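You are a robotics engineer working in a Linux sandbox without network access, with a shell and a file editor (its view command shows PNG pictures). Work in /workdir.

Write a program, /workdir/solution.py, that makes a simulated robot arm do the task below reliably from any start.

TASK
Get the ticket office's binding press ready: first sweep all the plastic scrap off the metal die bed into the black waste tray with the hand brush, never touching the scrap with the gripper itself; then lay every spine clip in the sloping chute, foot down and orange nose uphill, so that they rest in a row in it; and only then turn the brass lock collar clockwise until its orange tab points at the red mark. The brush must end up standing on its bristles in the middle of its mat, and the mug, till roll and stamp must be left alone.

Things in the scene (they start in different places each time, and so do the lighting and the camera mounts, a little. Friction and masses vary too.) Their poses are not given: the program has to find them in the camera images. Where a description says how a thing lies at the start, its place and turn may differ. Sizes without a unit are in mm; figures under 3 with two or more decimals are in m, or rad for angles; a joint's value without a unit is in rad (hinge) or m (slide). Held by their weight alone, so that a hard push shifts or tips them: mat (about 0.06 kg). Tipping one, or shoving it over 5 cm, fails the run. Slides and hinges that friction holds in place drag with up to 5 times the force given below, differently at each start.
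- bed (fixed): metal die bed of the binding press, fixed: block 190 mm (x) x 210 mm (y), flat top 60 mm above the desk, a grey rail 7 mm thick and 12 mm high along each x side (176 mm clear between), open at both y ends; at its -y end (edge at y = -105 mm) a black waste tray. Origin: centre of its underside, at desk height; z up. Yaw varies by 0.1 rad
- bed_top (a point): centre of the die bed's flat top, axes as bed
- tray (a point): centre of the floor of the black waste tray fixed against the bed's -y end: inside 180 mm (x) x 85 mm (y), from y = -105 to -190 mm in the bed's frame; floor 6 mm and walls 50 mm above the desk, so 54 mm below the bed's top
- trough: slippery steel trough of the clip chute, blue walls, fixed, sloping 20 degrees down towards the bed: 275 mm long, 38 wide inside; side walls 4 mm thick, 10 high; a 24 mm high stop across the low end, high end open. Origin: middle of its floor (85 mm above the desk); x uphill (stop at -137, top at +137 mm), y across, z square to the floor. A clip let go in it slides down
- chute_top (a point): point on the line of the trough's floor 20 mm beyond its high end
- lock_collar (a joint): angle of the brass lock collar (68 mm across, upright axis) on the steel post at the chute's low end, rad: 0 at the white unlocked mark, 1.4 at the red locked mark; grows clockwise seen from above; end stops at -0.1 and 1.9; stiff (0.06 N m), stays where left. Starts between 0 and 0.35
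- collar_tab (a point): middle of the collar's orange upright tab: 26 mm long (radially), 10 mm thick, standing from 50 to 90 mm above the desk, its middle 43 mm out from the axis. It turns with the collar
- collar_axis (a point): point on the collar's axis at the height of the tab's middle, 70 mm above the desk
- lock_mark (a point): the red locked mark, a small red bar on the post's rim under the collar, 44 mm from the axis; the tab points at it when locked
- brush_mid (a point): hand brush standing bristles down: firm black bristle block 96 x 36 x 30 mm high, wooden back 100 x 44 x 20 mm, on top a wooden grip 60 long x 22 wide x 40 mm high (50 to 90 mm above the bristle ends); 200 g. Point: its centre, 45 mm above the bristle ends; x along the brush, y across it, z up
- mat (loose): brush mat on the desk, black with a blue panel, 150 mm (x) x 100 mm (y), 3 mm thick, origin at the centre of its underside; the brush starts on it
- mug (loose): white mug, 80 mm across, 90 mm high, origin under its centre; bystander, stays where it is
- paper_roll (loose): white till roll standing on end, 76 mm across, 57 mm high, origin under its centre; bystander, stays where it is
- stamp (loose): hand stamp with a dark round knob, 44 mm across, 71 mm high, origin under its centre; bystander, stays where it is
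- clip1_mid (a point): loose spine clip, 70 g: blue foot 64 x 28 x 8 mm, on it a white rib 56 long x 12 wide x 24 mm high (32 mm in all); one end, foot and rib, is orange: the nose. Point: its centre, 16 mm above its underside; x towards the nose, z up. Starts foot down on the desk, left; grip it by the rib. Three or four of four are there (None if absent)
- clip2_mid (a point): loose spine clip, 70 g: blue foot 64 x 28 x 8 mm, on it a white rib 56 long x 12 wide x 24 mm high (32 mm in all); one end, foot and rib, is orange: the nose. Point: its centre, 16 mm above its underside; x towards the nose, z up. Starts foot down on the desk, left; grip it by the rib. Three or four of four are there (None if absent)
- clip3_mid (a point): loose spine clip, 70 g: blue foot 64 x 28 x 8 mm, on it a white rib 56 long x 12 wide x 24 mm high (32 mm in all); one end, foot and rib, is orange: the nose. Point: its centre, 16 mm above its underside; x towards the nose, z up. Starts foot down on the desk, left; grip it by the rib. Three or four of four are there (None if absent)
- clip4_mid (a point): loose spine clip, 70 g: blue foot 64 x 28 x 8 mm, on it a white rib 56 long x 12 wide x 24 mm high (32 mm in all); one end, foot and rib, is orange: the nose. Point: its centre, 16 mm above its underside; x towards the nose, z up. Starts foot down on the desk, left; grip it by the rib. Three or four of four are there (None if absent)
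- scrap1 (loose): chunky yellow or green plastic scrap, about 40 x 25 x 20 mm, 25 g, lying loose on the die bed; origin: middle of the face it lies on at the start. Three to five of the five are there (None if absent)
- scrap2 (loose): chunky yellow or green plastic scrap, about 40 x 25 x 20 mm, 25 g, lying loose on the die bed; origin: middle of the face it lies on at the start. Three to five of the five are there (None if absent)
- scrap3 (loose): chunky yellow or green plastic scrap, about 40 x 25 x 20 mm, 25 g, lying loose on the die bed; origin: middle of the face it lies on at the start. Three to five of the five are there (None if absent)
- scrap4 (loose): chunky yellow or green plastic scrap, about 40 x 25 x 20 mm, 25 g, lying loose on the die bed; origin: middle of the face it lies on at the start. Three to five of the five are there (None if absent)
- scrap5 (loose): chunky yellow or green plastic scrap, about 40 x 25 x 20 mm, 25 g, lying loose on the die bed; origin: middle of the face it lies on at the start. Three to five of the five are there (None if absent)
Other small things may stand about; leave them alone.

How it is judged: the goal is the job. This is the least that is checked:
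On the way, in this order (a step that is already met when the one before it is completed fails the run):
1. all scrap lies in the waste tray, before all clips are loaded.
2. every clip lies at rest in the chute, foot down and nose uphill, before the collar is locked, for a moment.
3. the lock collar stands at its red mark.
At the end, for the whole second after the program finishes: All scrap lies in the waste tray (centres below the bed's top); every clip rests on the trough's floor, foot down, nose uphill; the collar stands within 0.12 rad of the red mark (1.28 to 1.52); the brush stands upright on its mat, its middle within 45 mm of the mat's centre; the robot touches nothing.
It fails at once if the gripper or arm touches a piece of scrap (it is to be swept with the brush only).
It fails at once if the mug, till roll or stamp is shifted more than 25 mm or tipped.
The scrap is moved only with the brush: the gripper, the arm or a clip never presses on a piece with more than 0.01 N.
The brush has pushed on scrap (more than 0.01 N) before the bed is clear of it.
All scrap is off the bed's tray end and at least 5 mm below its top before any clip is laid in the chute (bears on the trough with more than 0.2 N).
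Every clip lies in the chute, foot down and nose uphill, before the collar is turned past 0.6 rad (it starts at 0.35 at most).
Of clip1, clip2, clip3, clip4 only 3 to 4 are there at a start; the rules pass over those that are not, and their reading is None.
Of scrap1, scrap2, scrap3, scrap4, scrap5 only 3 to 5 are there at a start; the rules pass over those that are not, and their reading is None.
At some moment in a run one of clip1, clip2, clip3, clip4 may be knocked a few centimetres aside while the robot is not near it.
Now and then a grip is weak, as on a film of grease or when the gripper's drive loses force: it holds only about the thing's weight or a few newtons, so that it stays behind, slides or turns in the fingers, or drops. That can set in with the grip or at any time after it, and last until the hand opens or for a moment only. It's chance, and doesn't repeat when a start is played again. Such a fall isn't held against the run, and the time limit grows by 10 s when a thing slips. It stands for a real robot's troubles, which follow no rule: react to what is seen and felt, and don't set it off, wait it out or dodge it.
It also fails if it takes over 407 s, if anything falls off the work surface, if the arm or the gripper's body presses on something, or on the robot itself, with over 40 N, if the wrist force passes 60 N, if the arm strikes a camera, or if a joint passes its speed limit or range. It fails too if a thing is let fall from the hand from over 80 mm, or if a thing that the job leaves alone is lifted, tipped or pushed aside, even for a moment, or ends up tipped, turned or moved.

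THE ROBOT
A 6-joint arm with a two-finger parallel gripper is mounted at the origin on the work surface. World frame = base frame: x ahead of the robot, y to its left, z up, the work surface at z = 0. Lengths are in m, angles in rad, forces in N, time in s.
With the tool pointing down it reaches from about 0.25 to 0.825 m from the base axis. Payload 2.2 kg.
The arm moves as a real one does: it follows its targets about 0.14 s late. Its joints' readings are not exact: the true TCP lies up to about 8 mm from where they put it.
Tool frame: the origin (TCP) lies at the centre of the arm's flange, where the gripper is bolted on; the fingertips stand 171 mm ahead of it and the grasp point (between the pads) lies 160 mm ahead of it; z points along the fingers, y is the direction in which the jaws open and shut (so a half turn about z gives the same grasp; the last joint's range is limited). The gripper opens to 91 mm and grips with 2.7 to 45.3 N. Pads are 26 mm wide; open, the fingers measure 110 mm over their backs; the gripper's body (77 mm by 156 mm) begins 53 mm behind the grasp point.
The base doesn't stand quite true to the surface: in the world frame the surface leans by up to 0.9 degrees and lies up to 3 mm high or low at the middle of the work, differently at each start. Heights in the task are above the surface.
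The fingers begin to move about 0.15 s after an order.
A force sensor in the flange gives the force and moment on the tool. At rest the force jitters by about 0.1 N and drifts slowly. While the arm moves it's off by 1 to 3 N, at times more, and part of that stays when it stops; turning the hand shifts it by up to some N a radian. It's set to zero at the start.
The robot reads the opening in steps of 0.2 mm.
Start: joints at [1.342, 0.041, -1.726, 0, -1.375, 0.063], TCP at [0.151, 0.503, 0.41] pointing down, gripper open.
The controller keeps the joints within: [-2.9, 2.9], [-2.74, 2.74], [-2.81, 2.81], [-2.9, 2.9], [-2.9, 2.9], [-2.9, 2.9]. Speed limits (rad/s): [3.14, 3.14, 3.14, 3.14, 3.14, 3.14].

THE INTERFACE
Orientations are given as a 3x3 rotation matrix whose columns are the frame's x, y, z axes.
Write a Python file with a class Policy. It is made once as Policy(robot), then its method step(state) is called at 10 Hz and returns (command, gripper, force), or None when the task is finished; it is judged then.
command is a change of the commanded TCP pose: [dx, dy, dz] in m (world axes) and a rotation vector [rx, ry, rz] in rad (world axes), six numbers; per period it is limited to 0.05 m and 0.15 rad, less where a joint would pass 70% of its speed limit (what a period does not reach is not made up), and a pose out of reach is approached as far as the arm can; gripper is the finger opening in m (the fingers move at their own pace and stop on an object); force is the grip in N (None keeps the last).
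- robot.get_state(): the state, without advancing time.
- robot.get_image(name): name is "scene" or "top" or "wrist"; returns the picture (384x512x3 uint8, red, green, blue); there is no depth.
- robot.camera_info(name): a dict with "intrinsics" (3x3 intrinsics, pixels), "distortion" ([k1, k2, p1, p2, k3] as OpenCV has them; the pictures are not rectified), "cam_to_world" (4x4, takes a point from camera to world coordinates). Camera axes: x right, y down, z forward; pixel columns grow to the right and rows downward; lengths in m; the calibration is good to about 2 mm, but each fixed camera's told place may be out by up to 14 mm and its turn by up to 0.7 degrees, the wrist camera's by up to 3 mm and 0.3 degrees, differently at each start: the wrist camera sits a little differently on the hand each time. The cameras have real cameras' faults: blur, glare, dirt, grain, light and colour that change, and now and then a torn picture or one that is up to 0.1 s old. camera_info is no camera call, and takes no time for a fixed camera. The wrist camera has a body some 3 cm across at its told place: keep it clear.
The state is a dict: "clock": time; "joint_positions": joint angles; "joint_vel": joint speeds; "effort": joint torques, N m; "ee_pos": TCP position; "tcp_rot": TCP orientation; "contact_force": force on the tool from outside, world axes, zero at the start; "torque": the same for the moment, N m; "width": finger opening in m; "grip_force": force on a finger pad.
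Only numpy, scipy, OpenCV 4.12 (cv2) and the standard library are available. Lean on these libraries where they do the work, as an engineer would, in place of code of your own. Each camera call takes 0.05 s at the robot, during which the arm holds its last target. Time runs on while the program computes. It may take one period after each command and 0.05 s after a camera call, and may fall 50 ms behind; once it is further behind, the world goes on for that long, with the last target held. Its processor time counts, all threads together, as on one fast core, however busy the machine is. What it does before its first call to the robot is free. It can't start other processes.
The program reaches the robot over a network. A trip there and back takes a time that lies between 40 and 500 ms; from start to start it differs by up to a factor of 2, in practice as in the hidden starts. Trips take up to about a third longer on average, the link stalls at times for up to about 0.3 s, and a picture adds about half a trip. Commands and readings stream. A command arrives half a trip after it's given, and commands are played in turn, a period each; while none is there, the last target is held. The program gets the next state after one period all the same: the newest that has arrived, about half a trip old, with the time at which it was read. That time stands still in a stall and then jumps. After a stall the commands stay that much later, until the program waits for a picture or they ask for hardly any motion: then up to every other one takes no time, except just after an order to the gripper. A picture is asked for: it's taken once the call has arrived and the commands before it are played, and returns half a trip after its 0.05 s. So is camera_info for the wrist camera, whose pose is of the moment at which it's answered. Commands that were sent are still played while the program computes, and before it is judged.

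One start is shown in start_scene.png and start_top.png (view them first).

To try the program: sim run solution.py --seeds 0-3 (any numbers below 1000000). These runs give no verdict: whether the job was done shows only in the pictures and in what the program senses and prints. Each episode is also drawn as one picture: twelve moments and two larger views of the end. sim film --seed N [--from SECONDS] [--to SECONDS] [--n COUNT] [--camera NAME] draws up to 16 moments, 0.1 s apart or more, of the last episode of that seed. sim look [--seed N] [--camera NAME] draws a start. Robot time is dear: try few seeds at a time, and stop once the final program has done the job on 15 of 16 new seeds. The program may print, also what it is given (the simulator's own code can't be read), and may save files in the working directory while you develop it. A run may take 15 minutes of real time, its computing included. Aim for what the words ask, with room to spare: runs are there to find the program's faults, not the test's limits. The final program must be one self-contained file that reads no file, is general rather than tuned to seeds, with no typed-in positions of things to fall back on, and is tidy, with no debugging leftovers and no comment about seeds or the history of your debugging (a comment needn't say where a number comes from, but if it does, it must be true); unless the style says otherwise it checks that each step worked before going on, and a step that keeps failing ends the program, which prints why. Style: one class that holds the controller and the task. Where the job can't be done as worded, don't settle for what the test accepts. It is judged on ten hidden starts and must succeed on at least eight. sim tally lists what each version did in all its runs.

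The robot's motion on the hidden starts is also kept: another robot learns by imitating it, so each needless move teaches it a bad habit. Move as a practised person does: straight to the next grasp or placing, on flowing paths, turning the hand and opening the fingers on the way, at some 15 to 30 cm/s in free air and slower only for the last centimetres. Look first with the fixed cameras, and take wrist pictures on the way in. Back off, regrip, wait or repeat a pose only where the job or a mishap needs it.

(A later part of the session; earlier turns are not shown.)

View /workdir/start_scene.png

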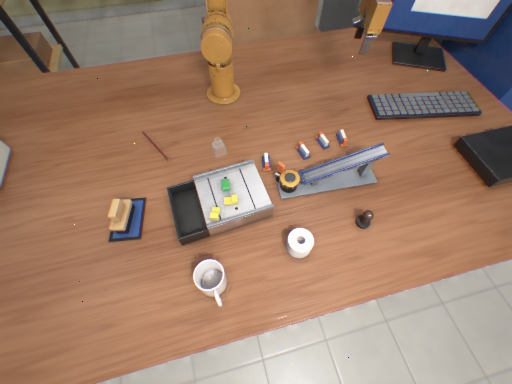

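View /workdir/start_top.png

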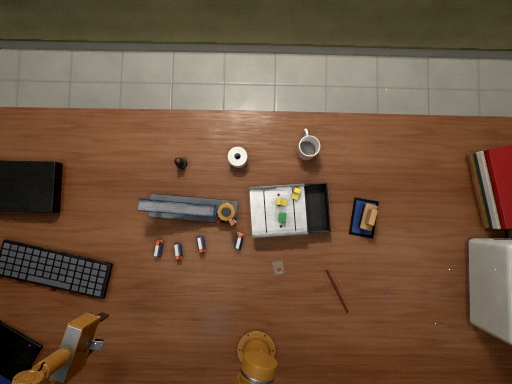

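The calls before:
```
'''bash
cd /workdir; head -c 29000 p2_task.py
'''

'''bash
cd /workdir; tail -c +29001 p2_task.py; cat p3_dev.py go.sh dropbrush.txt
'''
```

```text


# ------------------------------------------------------------------ controller and task

FAST, NEAR, SLOW, SWEEP = 0.28, 0.15, 0.07, 0.14    # m/s
TURN_RATE = 1.15                                    # rad/s
EASING = np.array([1, 2, 3, 3, 2, 1]) / 12          # rounds the corners of a path
# Where a thing is gripped: the grasp point's height in it, its width there, the force, and how far
# the fingertips reach below its top.
BRUSH_HOLD = SimpleNamespace(height=69 * MM, width=22 * MM, force=20, depth=32 * MM)
CLIP_HOLD = SimpleNamespace(height=26 * MM, width=12 * MM, force=16, depth=17 * MM)
TAB_HOLD = SimpleNamespace(height=83 * MM, width=10 * MM, force=10, depth=18 * MM)
# How a fallen thing can be taken: by its ends, or across it, by the quarter turns it has rolled (height, width).
FALLEN_BRUSH = SimpleNamespace(model=BRUSH, end_height=72 * MM, end_width=60 * MM, across={2: (10 * MM, 36 * MM)})
FALLEN_CLIP = SimpleNamespace(model=CLIP, end_height=12 * MM, end_width=64 * MM,
                              across={0: (26 * MM, 12 * MM), 1: (16 * MM, 32 * MM), 2: (2 * MM, 28 * MM)})
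LANE, SKIM = 33 * MM, 4 * MM    # the brush's offset from the bed's middle, and its height over the bed
ATTEMPTS = 5


class Policy:
    """A hand pose is an upright frame at the grasp point, with x towards the wrist camera.

    A mishap (a slip, a weak grip, a bump) raises InterruptedError, and the step is tried again.
    A step that keeps failing raises RuntimeError, which ends the program.
    """

    def __init__(self, robot):
        self.robot = robot
        self.job = self.run()
        self.state = self.target = self.sent = None     # last reading; hand coordinates; last flange pose sent
        self.lens = self.mount = None                   # the wrist camera, and its pose on the flange
        self.opening, self.force = 91 * MM, 20
        self.hold = self.picked = None                  # how the thing in the hand is held, and where it was taken
        self.forces = deque(maxlen=7)
        self.way_out = []                               # legs with which the next move has to begin
        self.bed = self.mat = self.chute = self.tab = None
        self.clips, self.loaded, self.misses, self.legs_left = [], 0, 0, 0

    def step(self, state):
        self.state = state
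        self.forces.append(state["contact_force"])
        try:
            next(self.job)
        except StopIteration:
            return None
        except (RuntimeError, InterruptedError) as reason:
            print("Stopped:", reason)
            return None
        flange = self.hand() @ DOWN @ shift(z=-GRASP)
        turn = Rotation.from_matrix(flange[:3, :3] @ self.sent[:3, :3].T).as_rotvec()
        command, self.sent = np.r_[flange[:3, 3] - self.sent[:3, 3], turn], flange
        return command, self.opening, self.force

    def note(self, *words):  #DEV
        pass  #DEV

    def run(self):
        self.calibrate()
        self.find_workplace()
        yield from self.clear_bed()
        yield from self.load_chute()
        yield from self.lock_collar()

    # ---------------------------------------------------------------- motion

    def hand(self):
        return frame(self.target[:3], self.target[3], self.target[4:])

    def sensed_flange(self):
        T = shift(*self.state["ee_pos"])
        T[:3, :3] = self.state["tcp_rot"]
        return T

    def sensed_hand(self):
        return self.sensed_flange() @ shift(z=GRASP) @ DOWN

    def astray(self):
        off = relative(self.hand(), self.sensed_hand())
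        return np.linalg.norm(off[:3, 3]) > 5 * MM or Rotation.from_matrix(off[:3, :3]).magnitude() > 0.03

    def follow_arm(self):
        """Take the resting arm's pose as the commanded one."""
        self.sent, self.target = self.sensed_flange(), coordinates(self.sensed_hand())

    def wait(self, seconds):
        for _ in range(round(seconds / PERIOD)):
            yield

    def settle(self):
        """Wait until the commands under way have been played and the arm is at rest."""
        yield from self.wait(0.6)
        for _ in range(20):
            if np.abs(self.state["joint_vel"]).max() < 0.02:
                break
            yield

    def move(self, *legs, limit=15.0, turn_rate=TURN_RATE):
        """Follow legs (pose, speed) in one flowing path, watching the wrist force and the grip."""
        path, times = [self.target], [0.0]
        legs, self.way_out = [*self.way_out, *legs], []
        for pose, speed in legs:
            path.append(coordinates(pose))
            change = path[-1] - path[-2]
            times.append(times[-1] + max(np.linalg.norm(change[:3]) / speed,
                                         np.linalg.norm(change[3:]) / turn_rate, 1e-3))
        n = int(np.ceil(times[-1] / PERIOD))
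        ticks = np.arange(-2, n + 4) * times[-1] / n
        samples = np.transpose([np.interp(ticks, times, column) for column in np.transpose(path)])
        for tick, self.target in zip(ticks, convolve1d(samples, EASING, axis=0, mode="nearest")):
            self.legs_left = np.sum(np.array(times) > tick)
            yield
            # The sensor's zero shifts as the hand turns, so only a quick change is a contact.
            push = self.forces[-1] - self.forces[0]
            if np.linalg.norm(push) > limit:
                self.note("push", push)  #DEV
                yield from self.give_way(push)
                raise InterruptedError("the hand met something")
            self.check_grip()

    def give_way(self, push):
        """Go back to where a push was felt, and a little further along it."""
        goal = coordinates(shift(*(4 * MM * push / np.linalg.norm(push))) @ self.sensed_hand())
        change = goal - self.target
        n = int(max(np.linalg.norm(change[:3]) / 0.03, np.linalg.norm(change[3:]) / 0.12)) + 1
        for self.target in np.linspace(self.target, goal, n + 1)[1:]:
            yield
        yield from self.settle()
        self.forces.clear()

    # ---------------------------------------------------------------- gripping

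    def grip(self, hold):
        self.opening, self.force = 0.0, hold.force
        for _ in range(25):
            yield
            if self.state["width"] < hold.width + 4 * MM and self.state["grip_force"] > 0.5 * hold.force:
                break
            if self.state["width"] < hold.width - 4 * MM:
                break
        self.note("grip", self.state["width"] * 1e3, self.state["grip_force"])  #DEV
        self.hold, self.picked = hold, self.hand()
        if abs(self.state["width"] - hold.width) > 4 * MM:
            raise InterruptedError("the fingers missed")

    def release(self, opening):
        self.hold, self.opening = None, opening
        yield from self.wait(0.3)

    def holding(self):
        return self.hold is not None and self.state["width"] > self.hold.width - 4 * MM

    def over_support(self):
        """Whether the thing in the hand is still above the place it was taken from, or down on the bed."""
        _, y, z = relative(self.bed, self.hand())[:3, 3]
        on_bed = self.hold is BRUSH_HOLD and y > BED_EDGE and z < BED_TOP + BRUSH_HOLD.height + SKIM + 10 * MM
        return on_bed or gap(self.hand(), self.picked) < 12 * MM

    def check_grip(self):
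        if self.hold is None:
            return
        if not self.holding():
            raise InterruptedError("it slipped from the fingers")
        if self.state["grip_force"] < 0.6 * self.force and self.over_support():
            raise InterruptedError("the grip went weak")

    def recover(self, mishap, haven):
        """Free the hand after a mishap. What it still holds in mid-air is put down at the hand pose `haven`."""
        print(f"{self.state['clock']:.1f} s: {mishap}; trying again")
        self.note("MISHAP", str(mishap))  #DEV
        self.way_out = []
        yield from self.settle()
        hold, legs = self.hold, []
        if self.holding():
            if not self.over_support():
                height = max(self.target[2], haven[2, 3] + 0.1)
                legs = [(shift(z=height - T[2, 3]) @ T, NEAR) for T in (self.hand(), haven)]
                self.picked = haven
            # The thing may slide out on the way down, so the fingertips stay above its top.
            if legs or gap(self.hand(), self.picked) < 12 * MM and self.target[2] > self.picked[2, 3] + hold.depth:
                self.hold = None
                yield from self.move(*legs, (shift(z=hold.depth) @ self.picked, SLOW), limit=30)
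                yield from self.wait(0.3)
        yield from self.release(max(self.opening, hold.width + 24 * MM) if hold else self.opening)
        self.way_out = [(self.hand() @ shift(z=50 * MM), NEAR)]

    def stand_up(self, kind, T, spots, obstacles, keep_off=np.zeros((0, 3))):
        """Carry a fallen thing to one of `spots` and let it go as near upright as the hand can turn it.

        The hand stays clear of the `obstacles`, and must not come near the points `keep_off`.
        """
        def room(hand, width):
            reachable = abs(coordinates(hand)[3] - np.arctan2(hand[1, 3], hand[0, 3])) < 2.5
            return clearance(hand, width + 18 * MM, obstacles, self.chute) if reachable else -1.0

        def room_to_take(option):
            hand, width = T @ option[0], option[1]
            return min(room(hand, width), clearance(hand, width + 18 * MM, [(kind.model, T)], self.chute) + 2 * MM,
                       cdist(apply(hand, hand_shape(width + 18 * MM)), keep_off).min(initial=1.0) - 8 * MM)

        held, width, roll = option = roomiest(handholds(kind, T), room_to_take, 2 * MM)
        self.note("stand", room_to_take(option) * 1e3, width, roll, T @ held)  #DEV
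        if room_to_take(option) < -2 * MM:
            raise RuntimeError("a fallen thing lies where the fingers cannot get at it")
        grasp = T @ held
        drops = [spot @ frame((0, 0, 4 * MM), yaw) @ resting(kind.model, roll) @ held for spot in spots for yaw in (0, np.pi)]
        drop = roomiest(sorted(drops, key=lambda hand: np.linalg.norm(coordinates(hand) - coordinates(grasp))),
                        lambda hand: room(hand, width))
        self.note("drop", room(drop, width) * 1e3, drop)  #DEV

        self.opening = width + 18 * MM
        yield from self.move((grasp @ shift(z=0.09), FAST), turn_rate=0.8)
        yield from self.line_up()
        yield from self.move((grasp @ shift(z=15 * MM), NEAR), (grasp, 0.04))
        yield from self.grip(SimpleNamespace(width=width, force=20, depth=12 * MM))
        height = max(grasp[2, 3], drop[2, 3]) + (0.09 if gap(grasp, drop) > 0.04 else 0.06)
        yield from self.move(*((shift(z=height - hand[2, 3]) @ hand, NEAR) for hand in (grasp, drop)), turn_rate=0.7)
        yield from self.line_up()
        yield from self.move((shift(z=15 * MM) @ drop, NEAR), (drop, 0.04), limit=25)
        yield from self.wait(0.3)
        yield from self.release(width + 24 * MM)
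        yield from self.wait(0.3)
        out = drop @ shift(z=45 * MM)
        yield from self.move((out, NEAR), (shift(z=0.07) @ out, NEAR), (frame(out[:3, 3] + 0.13 * UP), FAST),
                             limit=25, turn_rate=0.7)
        yield from self.line_up()

    def line_up(self):
        """Make up for what the joints' speed limits have cut from a big turn of the wrist."""
        goal = self.hand()
        yield from self.settle()
        if self.astray():
            self.follow_arm()
            yield from self.move((goal, SLOW), turn_rate=0.4)

    # ---------------------------------------------------------------- pictures

    def calibrate(self):
        """Correct the wrist camera's told place by where it sees the fingers."""
        self.follow_arm()
        self.lens = self.robot.camera_info("wrist")
        self.mount = relative(self.sent, self.lens["cam_to_world"])
        for _ in range(3):
            view = make_view(self.robot.get_image("wrist"), self.lens, self.mount)
            share, seen = fit(view, hand_model(self.state["width"]), np.eye(4), (0.003, 0.003, 0.002, 1e-5, 1e-5, 1e-5))
            self.note("fingers", share, seen)  #DEV
            if share > 0.4:
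                self.mount = relative(seen, self.mount)
                return

    def find_workplace(self):
        """Rough poses of the bed, the chute on its left and the mat on its right, from the fixed cameras."""
        for _ in range(3):
            infos = {name: self.robot.camera_info(name) for name in ("top", "scene")}
            views = [make_view(self.robot.get_image(name), info, np.asarray(info["cam_to_world"]))
                     for name, info in infos.items()]
            bed_score, self.bed = spot(views, BED, shift(x=0.54), (0.29, 0.6), 15 * MM, (-0.1, 0, 0.1))
            views = [without(view, BED, self.bed) for view in views]
            left, right = apply(self.bed, [(0, 0.4, 0), (0, -0.35, 0)])
            chute_score, self.chute = spot(views, CHUTE, frame(left, np.pi / 2), 0.2, 10 * MM, (-0.1, 0, 0.1))
            mat_score, self.mat = spot(views, MAT_WITH_BRUSH, frame(right), 0.25, 10 * MM, (-0.25, 0, 0.25))
            self.note("spot", bed_score, chute_score, mat_score)  #DEV
            if min(bed_score, chute_score, mat_score) > 0.4:
                return
        raise RuntimeError("the fixed cameras do not show the bed, the chute and the brush")

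    def picture(self):
        """A wrist picture with the gripper masked out, taken once the arm has caught up with its target."""
        yield from self.wait(0.3)
        image = self.robot.get_image("wrist")
        self.state = self.robot.get_state()
        if self.astray():
            self.note("ASTRAY")  #DEV
            yield from self.settle()
            image = self.robot.get_image("wrist")
            self.state = self.robot.get_state()
            self.follow_arm()
        flange = self.sensed_flange()
        return without(make_view(image, self.lens, flange @ self.mount), hand_model(self.state["width"]), flange)

    def look_for(self, name, finder, enough=0.35):
        """Take pictures until `finder` scores well enough in one; return that view and what was found."""
        for _ in range(ATTEMPTS):
            view = yield from self.picture()
            score, found = finder(view)
            self.note(name, score, found, view, {"bed": BED, "mat": MAT_WITH_BRUSH, "chute": CHUTE}[name])  #DEV
            if score > enough:
                return view, found
        raise RuntimeError(f"the wrist camera cannot make out the {name}")

    # ---------------------------------------------------------------- sweeping

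    def clear_bed(self):
        self.opening = 60 * MM
        yield from self.move((self.bed @ shift(-0.025, -0.05, 0.27), FAST))
        view, self.bed = yield from self.look_for(
            "bed", lambda view: measure(view, BED, self.bed, np.arange(-0.09, 0.1, 0.03)))
        scrap = find_scrap(view, self.bed)
        self.note("scrap", len(scrap), scrap.max(0) if len(scrap) else 0)  #DEV
        lanes, start = self.plan_strokes(scrap) if len(scrap) else ([-1, 1], 0.085)
        lost_at = None
        for _ in range(2 * ATTEMPTS):
            try:
                brush = yield from self.find_brush(lost_at)
                if lean(brush) > 0.3:
                    lost_at = None
                    continue
                if lanes or lost_at is not None or gap(brush, self.mat) > 20 * MM:
                    yield from self.take_brush(brush)
                    yield from self.sweep(lanes, start)
                scrap, parked = yield from self.inspect_bed()
                if parked and len(scrap) == 0:
                    return
                (lanes, start), lost_at = self.plan_strokes(scrap), None
            except InterruptedError as mishap:
                lost_at, in_air = self.sensed_hand(), self.hold is not None and not self.over_support()
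                yield from self.recover(mishap, self.mat @ ON_MAT @ shift(z=BRUSH_HOLD.height))
                if gap(self.hand(), self.mat) < 0.04:
                    lost_at = None
                if self.legs_left <= 3:     # the strokes were done, and it was on its way to the mat
                    lanes = []
                elif in_air:                # it may have scattered the scrap
                    start = 0.085
        raise RuntimeError("could not sweep the bed and put the brush back")

    @staticmethod
    def plan_strokes(scrap):
        """The halves of the bed (-1 near, 1 far) that have scrap on them, and a start line behind all of it."""
        lanes = [side for side in (-1, 1) if np.any(side * scrap[:, 0] > 0)]
        return lanes, min(np.max(scrap[:, 1], initial=BED_EDGE) + 42 * MM, 0.085)

    def find_brush(self, lost_at):
        """Go over the brush and return its pose. If it has fallen over, it is stood on its mat first."""
        self.opening = 60 * MM
        if lost_at is None:
            yield from self.move((self.mat @ shift(-0.02, 0, 0.17), FAST))
            view, self.mat = yield from self.look_for(
                "mat", lambda view: measure(view, MAT_WITH_BRUSH, self.mat, np.arange(-0.2, 0.21, 0.05)), 0.3)
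            share, brush = find_standing_brush(view, self.mat)
            self.note("brush", share, brush, view, BRUSH)  #DEV
            if share > 0.55:
                return brush
        middle = self.mat if lost_at is None else lost_at
        scenery = [(CHUTE, self.chute), (BED, self.bed), (MAT, self.mat)]
        for height, reach in ((0.29, (0.1, 0.2)), *ATTEMPTS * [(0.21, 0.06)]):
            place = shift(*middle[:2, 3], self.mat[2, 3])
            yield from self.move((place @ shift(-0.02, 0, height), FAST))
            view = yield from self.picture()
            share, brush = find_fallen_brush(view, scenery, place, reach, (3 * MM, 30 * MM, BED_TOP))
            self.note("fallen", share, brush, view, BRUSH_EDGES)  #DEV
            middle = brush @ shift(z=45 * MM)
            if share > 0.5 and gap(middle, place) < 30 * MM:
                break
        else:
            raise RuntimeError("the brush is not to be seen")
        if lean(brush) > 0.3:
            scrap = find_scrap(view, self.bed)
            tops = apply(self.bed, np.c_[scrap, np.full(len(scrap), BED_TOP + 20 * MM)])
            yield from self.stand_up(FALLEN_BRUSH, brush, [self.mat @ ON_MAT], scenery, tops)
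        return brush

    def take_brush(self, brush):
        grasp = outward(brush) @ shift(z=BRUSH_HOLD.height)
        yield from self.move((grasp @ shift(z=45 * MM), FAST), (grasp @ shift(z=15 * MM), NEAR), (grasp, SLOW))
        yield from self.grip(BRUSH_HOLD)
        self.way_out = [(shift(z=self.over_bed(0, 0, 30 * MM)[2, 3] - grasp[2, 3]) @ grasp, FAST)]

    def over_bed(self, x, y, z):
        """Hand pose that has the bristle ends at height z over a point of the bed."""
        return self.bed @ shift(x, y, BED_TOP + z + BRUSH_HOLD.height)

    def sweep(self, lanes, start):
        """One stroke to the tray along each lane, then on to the mat.

        The brush comes down well inside the rails, and goes back low along the lane it has cleared.
        """
        legs = []
        if lanes:
            if gap(self.hand(), self.bed) > 0.15:
                legs += [(self.over_bed(0, BED_EDGE - 0.04, 40 * MM), FAST)]
            legs += [(self.over_bed(lanes[0] * 15 * MM, start + 12 * MM, 40 * MM), FAST),
                     (self.over_bed(lanes[0] * 20 * MM, start + 15 * MM, 12 * MM), NEAR)]
        for side in lanes:
            legs += [(self.over_bed(side * 26 * MM, start + 8 * MM, SKIM), SLOW if side == lanes[0] else NEAR),
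                     (self.over_bed(side * LANE, start - 12 * MM, SKIM), SWEEP),
                     (self.over_bed(side * LANE, BED_EDGE + 4 * MM, SKIM), SWEEP)]
            if side != lanes[-1]:
                legs += [(self.over_bed(side * LANE, BED_EDGE + 4 * MM, SKIM + 3 * MM), 0.025),
                         (self.over_bed(side * LANE, start, SKIM + 4 * MM), FAST),
                         (self.over_bed(side * 15 * MM, start + 20 * MM, SKIM + 3 * MM), NEAR)]
            else:
                legs += [(self.over_bed(side * LANE, BED_EDGE - 40 * MM, 22 * MM), 0.2)]
        rest = self.mat @ ON_MAT @ shift(z=BRUSH_HOLD.height + MM)
        yield from self.move(*legs, (rest @ shift(y=0.015, z=0.075), FAST), (rest @ shift(z=22 * MM), NEAR), (rest, SLOW))
        yield from self.wait(0.1)
        yield from self.release(60 * MM)
        self.way_out = [(rest @ shift(z=60 * MM), FAST)]

    def inspect_bed(self):
        """The scrap that is still on the bed, and whether the brush stands in the middle of its mat."""
        _, mat_y, _ = relative(self.bed, self.mat)[:3, 3]
        yield from self.move((self.bed @ shift(-0.035, mat_y + 0.14, 0.29), FAST))
        view, bed = yield from self.look_for(
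            "bed", lambda view: fit(view, BED, self.bed, (0.005, 0.005, 0.005, 0.005, 0.005, 0.02)))
        scrap = find_scrap(view, bed)
        share, brush = find_standing_brush(view, self.mat)
        self.note("parked", len(scrap), share, gap(brush, self.mat) * 1e3, brush, view, BRUSH)  #DEV
        return scrap, share > 0.35 and gap(brush, self.mat) < 20 * MM

    # ---------------------------------------------------------------- loading the clips

    def load_chute(self):
        yield from self.survey(wide=True)
        total = max(3, self.loaded + len(self.clips))
        for _ in range(4 * ATTEMPTS):
            total = min(max(total, self.loaded + len(self.clips)), 4)
            if self.loaded >= total and not self.clips:
                return
            try:
                if self.loaded + len(self.clips) < total:
                    yield from self.retrieve_clip()
                    continue
                while self.clips:
                    clip = yield from self.approach_clip()
                    if lean(clip) > 0.3:
                        yield from self.stand_up(FALLEN_CLIP, clip, self.free_spots(clip), self.obstacles(self.clips[1:]))
                        break
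                    yield from self.lay_clip(clip)
                yield from self.survey(wide=bool(self.clips))
            except InterruptedError as mishap:
                in_place = self.hold is CLIP_HOLD and (self.holding() or gap(self.sensed_hand(), self.picked) < 20 * MM)
                yield from self.recover(mishap, self.picked)
                if not in_place:
                    yield from self.survey(wide=True)
        raise RuntimeError("could not get every clip into the chute")

    def free_spots(self, clip):
        """Places beside the chute that are clear of the other clips on the desk, nearest to `clip` first."""
        spots = [self.chute @ frame((x, y, 0), np.pi / 2) for x in np.arange(-0.12, 0.2, 0.02) for y in (0.12, 0.15)]
        spots = [spot for spot in spots if all(other is clip or gap(spot, other) > 0.065 for other in self.clips)]
        return sorted(spots, key=lambda spot: gap(spot, clip))

    def retrieve_clip(self):
        """A clip is neither in the row nor in sight on the desk: look in the trough, then behind the chute."""
        yield from self.move((self.chute @ shift(0, 0.05, 0.23) @ frame(yaw=-np.pi / 2), FAST))
        view, self.chute = yield from self.look_for("chute", self.refit_chute)
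        self.loaded = count_row(view, self.chute)
        score, clip = find_stray_clip(self.less_row(view), self.chute, self.loaded)
        self.note("stray", score, relative(self.chute @ TROUGH, clip), clip, view, LOADED_CLIP)  #DEV
        if score > 0.55:
            yield from self.stand_up(FALLEN_CLIP, clip, self.free_spots(clip), self.obstacles(self.clips))
            yield from self.survey(wide=True)
            return
        for y in (-0.04, 0.22):
            yield from self.move((self.chute @ shift(0, y, 0.3) @ frame(yaw=-np.pi / 2), FAST))
            view = yield from self.picture()
            new = [clip for clip in find_clips(view, self.chute) if all(gap(clip, old) > 20 * MM for old in self.clips)]
            for clip in new: self.note("new", clip, view, CLIP)  #DEV
            if new:
                self.clips = new + self.clips
                return
        self.misses += 1
        if self.misses > 1:
            raise RuntimeError("a clip is not to be seen")
        yield from self.survey(wide=True)

    def survey(self, wide):
        """Look at the whole chute and the desk beside it: what is loaded, and what is not."""
        above = shift(-0.01, 0.1, 0.3) if wide else shift(-0.04, 0.07, 0.26)
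        yield from self.move((self.chute @ above @ frame(yaw=-np.pi / 2), FAST))
        view, self.chute = yield from self.look_for(
            "chute", lambda view: measure(self.less_row(view), CHUTE, self.chute, np.arange(-0.09, 0.1, 0.03))
            if self.tab is None else self.refit_chute(view))
        self.tab = find_tab(view, self.chute)[1]
        self.loaded = count_row(view, self.chute)
        self.clips = sorted(find_clips(view, self.chute), key=lambda clip: relative(self.chute, clip)[0, 3])
        for clip in self.clips: self.note("clip", clip, view, CLIP)  #DEV
        self.note("row", self.loaded, "tab", LOCKED + 1.4 - self.tab)  #DEV

    def less_row(self, view):
        for index in range(self.loaded):
            view = without(view, CLIP, self.chute @ slot(index))
        return view

    def refit_chute(self, view, along=0.005):
        view = self.less_row(view)
        return best_of(fit(view, CHUTE, self.chute @ shift(y=y), (0.005, along, 0.003, 0.004, 0.004, 0.008),
                           prior=self.chute) for y in (-3 * MM, 0, 3 * MM))

    def obstacles(self, clips):
        """The press, the loaded clips, and the given ones on the desk."""
        return [(CHUTE, self.chute), (BED, self.bed), (TAB, self.chute @ POST @ frame(yaw=self.tab)),
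                *((CLIP, self.chute @ slot(index)) for index in range(self.loaded)),
                *((CLIP, clip) for clip in clips)]

    def approach_clip(self):
        """Go over the next clip and measure it afresh, since it may have been knocked aside."""
        self.opening = 44 * MM
        known = self.clips[0]
        level = frame((*known[:2, 3], self.chute[2, 3]), heading(known))
        yield from self.move((outward(level) @ shift(-0.02, 0, 0.125), FAST))
        view = yield from self.picture()
        seen = find_clips(view, self.chute, near=known)
        for clip in seen: self.note("near", clip, view, CLIP)  #DEV
        distances = np.array([[gap(old, new) for new in seen] for old in self.clips])
        pairs = [(i, j) for i, j in zip(*linear_sum_assignment(distances ** 0.5)) if distances[i, j] < 0.1]
        for i, j in pairs:
            self.clips[i] = seen[j]
        if self.clips[0] is known:
            raise InterruptedError("the clip is not where it was")
        return self.clips[0]

    def lay_clip(self, clip):
        obstacles = self.obstacles(self.clips[1:])
        grasps = [(outward(clip) @ shift(z=CLIP_HOLD.height) @ frame(tilt=(0, pitch)), opening * MM)
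                  for pitch in (0, -0.2, 0.2, -0.35) for opening in (44, 32, 22)]
        grasp, self.opening = roomiest(grasps, lambda option: clearance(*option, obstacles, self.chute))
        held = relative(grasp, clip)
        self.note("plan", clearance(grasp, self.opening, obstacles, self.chute) * 1e3, self.opening, lean(held))  #DEV
        yield from self.move((grasp @ shift(z=55 * MM), FAST), (grasp @ shift(z=15 * MM), NEAR), (grasp, SLOW))
        yield from self.grip(CLIP_HOLD)

        hover = self.hover(held)
        lift = self.target + 0.3 * (coordinates(hover) - self.target)
        self.way_out = [(grasp @ shift(z=20 * MM), FAST),
                        (frame((*grasp[:2, 3], max(hover[2, 3] - 0.02, grasp[2, 3] + 0.055)), lift[3], lift[4:]), FAST)]
        for _ in range(3):
            radial = np.r_[hover[:2, 3], 0] / np.linalg.norm(hover[:2, 3])
            yield from self.move((shift(*(-0.03 * radial + 0.028 * UP)) @ hover, FAST),
                                 (shift(*(-0.008 * radial + 0.012 * UP)) @ hover, NEAR), (hover, SLOW))
            view = yield from self.picture()
            self.check_grip()
            held = find_held_clip(view, self.sensed_hand(), held)
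            if held is None or lean(held) > 0.6:
                raise InterruptedError("the clip has turned in the fingers")
            self.note("held", held, self.sensed_hand() @ held, view, LOADED_CLIP)  #DEV
            share, chute = self.refit_chute(without(view, CLIP, self.sensed_hand() @ held), along=0.001)
            self.note("trough", share, relative(self.chute @ slot(self.loaded), chute @ slot(self.loaded)), chute, view, CHUTE)  #DEV
            if share > 0.35:
                self.chute = chute
            hover = self.hover(held)
            change = hover[:3, 3] - self.target[:3]
            self.note("change", change @ radial * 1e3, change * 1e3)  #DEV
            if -2.5 * MM <
```

```text
change @ radial < 6 * MM and np.linalg.norm(change) < 8 * MM \
                    and lean(relative(self.hand(), hover)) < 0.06:
                break
        else:
            raise InterruptedError("the clip would not line up with the trough")

        # Along the trough a few millimetres do not matter: they are used to spare the base joint a turn.
        place, uphill, sideways = self.place(held), (self.chute @ TROUGH)[:3, 0], np.cross(UP, radial)
        along = np.clip((self.target[:3] - place[:3, 3]) @ sideways / (uphill @ sideways), -6 * MM, 6 * MM)
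        place = shift(*(along * uphill)) @ place
        yield from self.move((shift(*(-0.002 * radial + 0.01 * UP)) @ place, 0.04), (place, 0.04))
        yield from self.wait(0.1)
        yield from self.release(44 * MM)
        self.clips.pop(0)
        self.loaded += 1
        self.way_out = [(place @ shift(z=40 * MM), FAST)]

    def place(self, held):
        """Hand pose that has the held clip just over the trough's floor, a little uphill of its slot."""
        return self.chute @ slot(self.loaded) @ shift(20 * MM, 0, 3 * MM) @ np.linalg.inv(held)

    def hover(self, held):
        """Hand pose from which the clip goes in. It is short of the trough's middle, because the
        arm's joints stick for some millimetres when they reverse: this way none of them has to."""
        place = self.place(held)
        return shift(*(-4 * MM * place[:2, 3] / np.linalg.norm(place[:2, 3])), 17 * MM) @ place

    # ---------------------------------------------------------------- locking the collar

    def over_tab(self, angle, z=0.0):
        return self.chute @ POST @ frame(yaw=angle) @ shift(46 * MM, 0, TAB_HOLD.height + z) @ HALF_TURN

    def lock_collar(self):
        self.opening = 34 * MM
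        for _ in range(ATTEMPTS + 1):
            try:
                yield from self.move((self.over_tab(self.tab, 65 * MM), FAST), limit=35)
                view, self.chute = yield from self.look_for("chute", self.refit_chute)
                share, tab = find_tab(view, self.chute)
                self.note("tab", share, LOCKED + 1.4 - tab, self.chute @ POST @ frame(yaw=tab), view, TAB)  #DEV
                if share < 0.28:
                    continue
                self.tab = tab
                if abs(tab - LOCKED) < 0.07:
                    return
                yield from self.move((self.over_tab(tab, 15 * MM), NEAR), (self.over_tab(tab), SLOW))
                yield from self.grip(TAB_HOLD)
                self.hold, goal = None, LOCKED + 0.03 * np.sign(LOCKED - tab)    # the arm stops a little short
                yield from self.move(*((self.over_tab(angle), 0.045) for angle in np.linspace(tab, goal, 15)), limit=35)
                yield from self.wait(0.3)
                yield from self.release(22 * MM)
                self.tab = LOCKED
                self.way_out = [(self.hand() @ shift(z=10 * MM), SLOW)]
            except InterruptedError as mishap:
                self.hold = None
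                self.opening = 22 * MM
                yield from self.recover(mishap, None)
        raise RuntimeError("could not turn the collar to its mark")

import pickle, os, traceback
Core = Policy
def _show(T): return '(%.1f %.1f %.1f|%.3f|%.3f %.3f)'%(*T[:3,3]*1e3,heading(T),T[0,2],T[1,2])
class Spy:
    def __init__(s, r, p): s.r=r; s.p=p
    def get_state(s): return s.r.get_state()
    def camera_info(s,n):
        i=s.r.camera_info(n); s.p.rec['info'][n]=i; return i
    def get_image(s,n):
        im=s.r.get_image(n); s.p.rec['pics'].append((n,im,s.r.get_state(),len(s.p.rec['log']))); return im
class Policy(Core):
    def __init__(s, robot):
        s.rec=dict(info={},pics=[],log=[],notes=[]); super().__init__(Spy(robot,s))
    def note(s,*w):
        txt=' '.join(_show(x) if np.shape(x)==(4,4) else ('%.3f'%x if isinstance(x,(float,np.floating)) else str(np.round(x,3)) if isinstance(x,np.ndarray) else str(x)) for x in w if not isinstance(x,SimpleNamespace))
        txt='%.1f #%d %s'%(s.state['clock'],len(s.rec['pics'])-1,txt)
        ns=[x for x in w if isinstance(x,SimpleNamespace)]; o=None
        if len(ns)==2: o=(ns[0].pose,np.packbits(ns[0].valid),[k for k,v in globals().items() if v is ns[1]][0],[x for x in w if np.shape(x)==(4,4)][-1])
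        s.rec['notes'].append((txt,len(s.rec['pics'])-1,o))
    def step(s,st):
        try: c=super().step(st)
        except Exception: traceback.print_exc(); print(traceback.format_exc()); c=None
        s.rec['log'].append((st,s.target,s.opening,s.force))
        if c is None:
            s.rec['mount']=s.mount
            s.rec['end']={k:getattr(s,k,None) for k in ('bed','chute','mat')}
            pickle.dump(s.rec,open('/workdir/data/last.pkl','wb'))
        return c
#!/bin/bash
# usage: go.sh seed...   (EXTRA=file appended to the wrapper)
cd /workdir; cat p1_vision.py p2_task.py p3_dev.py $EXTRA > dev.py
for s in "$@"; do rm -f data/last.pkl; sim run dev.py --seeds $s-$s | grep -v '^1 run'; mv data/last.pkl data/run_$s.pkl; cp data/run_$s.pkl data/all_${s}_$(date +%s).pkl; python3 rep.py $s $QUIET; done
    def step(s,st,_base=step):
        c=_base(s,st)
        if c is None: return c
        if not hasattr(s,'dn'): s.dn=0; s.Y=float(open('/workdir/dropy').read())
        if s.hold is BRUSH_HOLD and s.dn==0 and s.picked is not None and gap(s.hand(),s.picked)>.015 and relative(s.bed,s.hand())[1,3]>s.Y: s.dn=1
        if 0<s.dn<4: s.dn+=1; return c[0],0.027,c[2]
        return c
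    def load_chute(s):
        raise RuntimeError('test over'); yield
```

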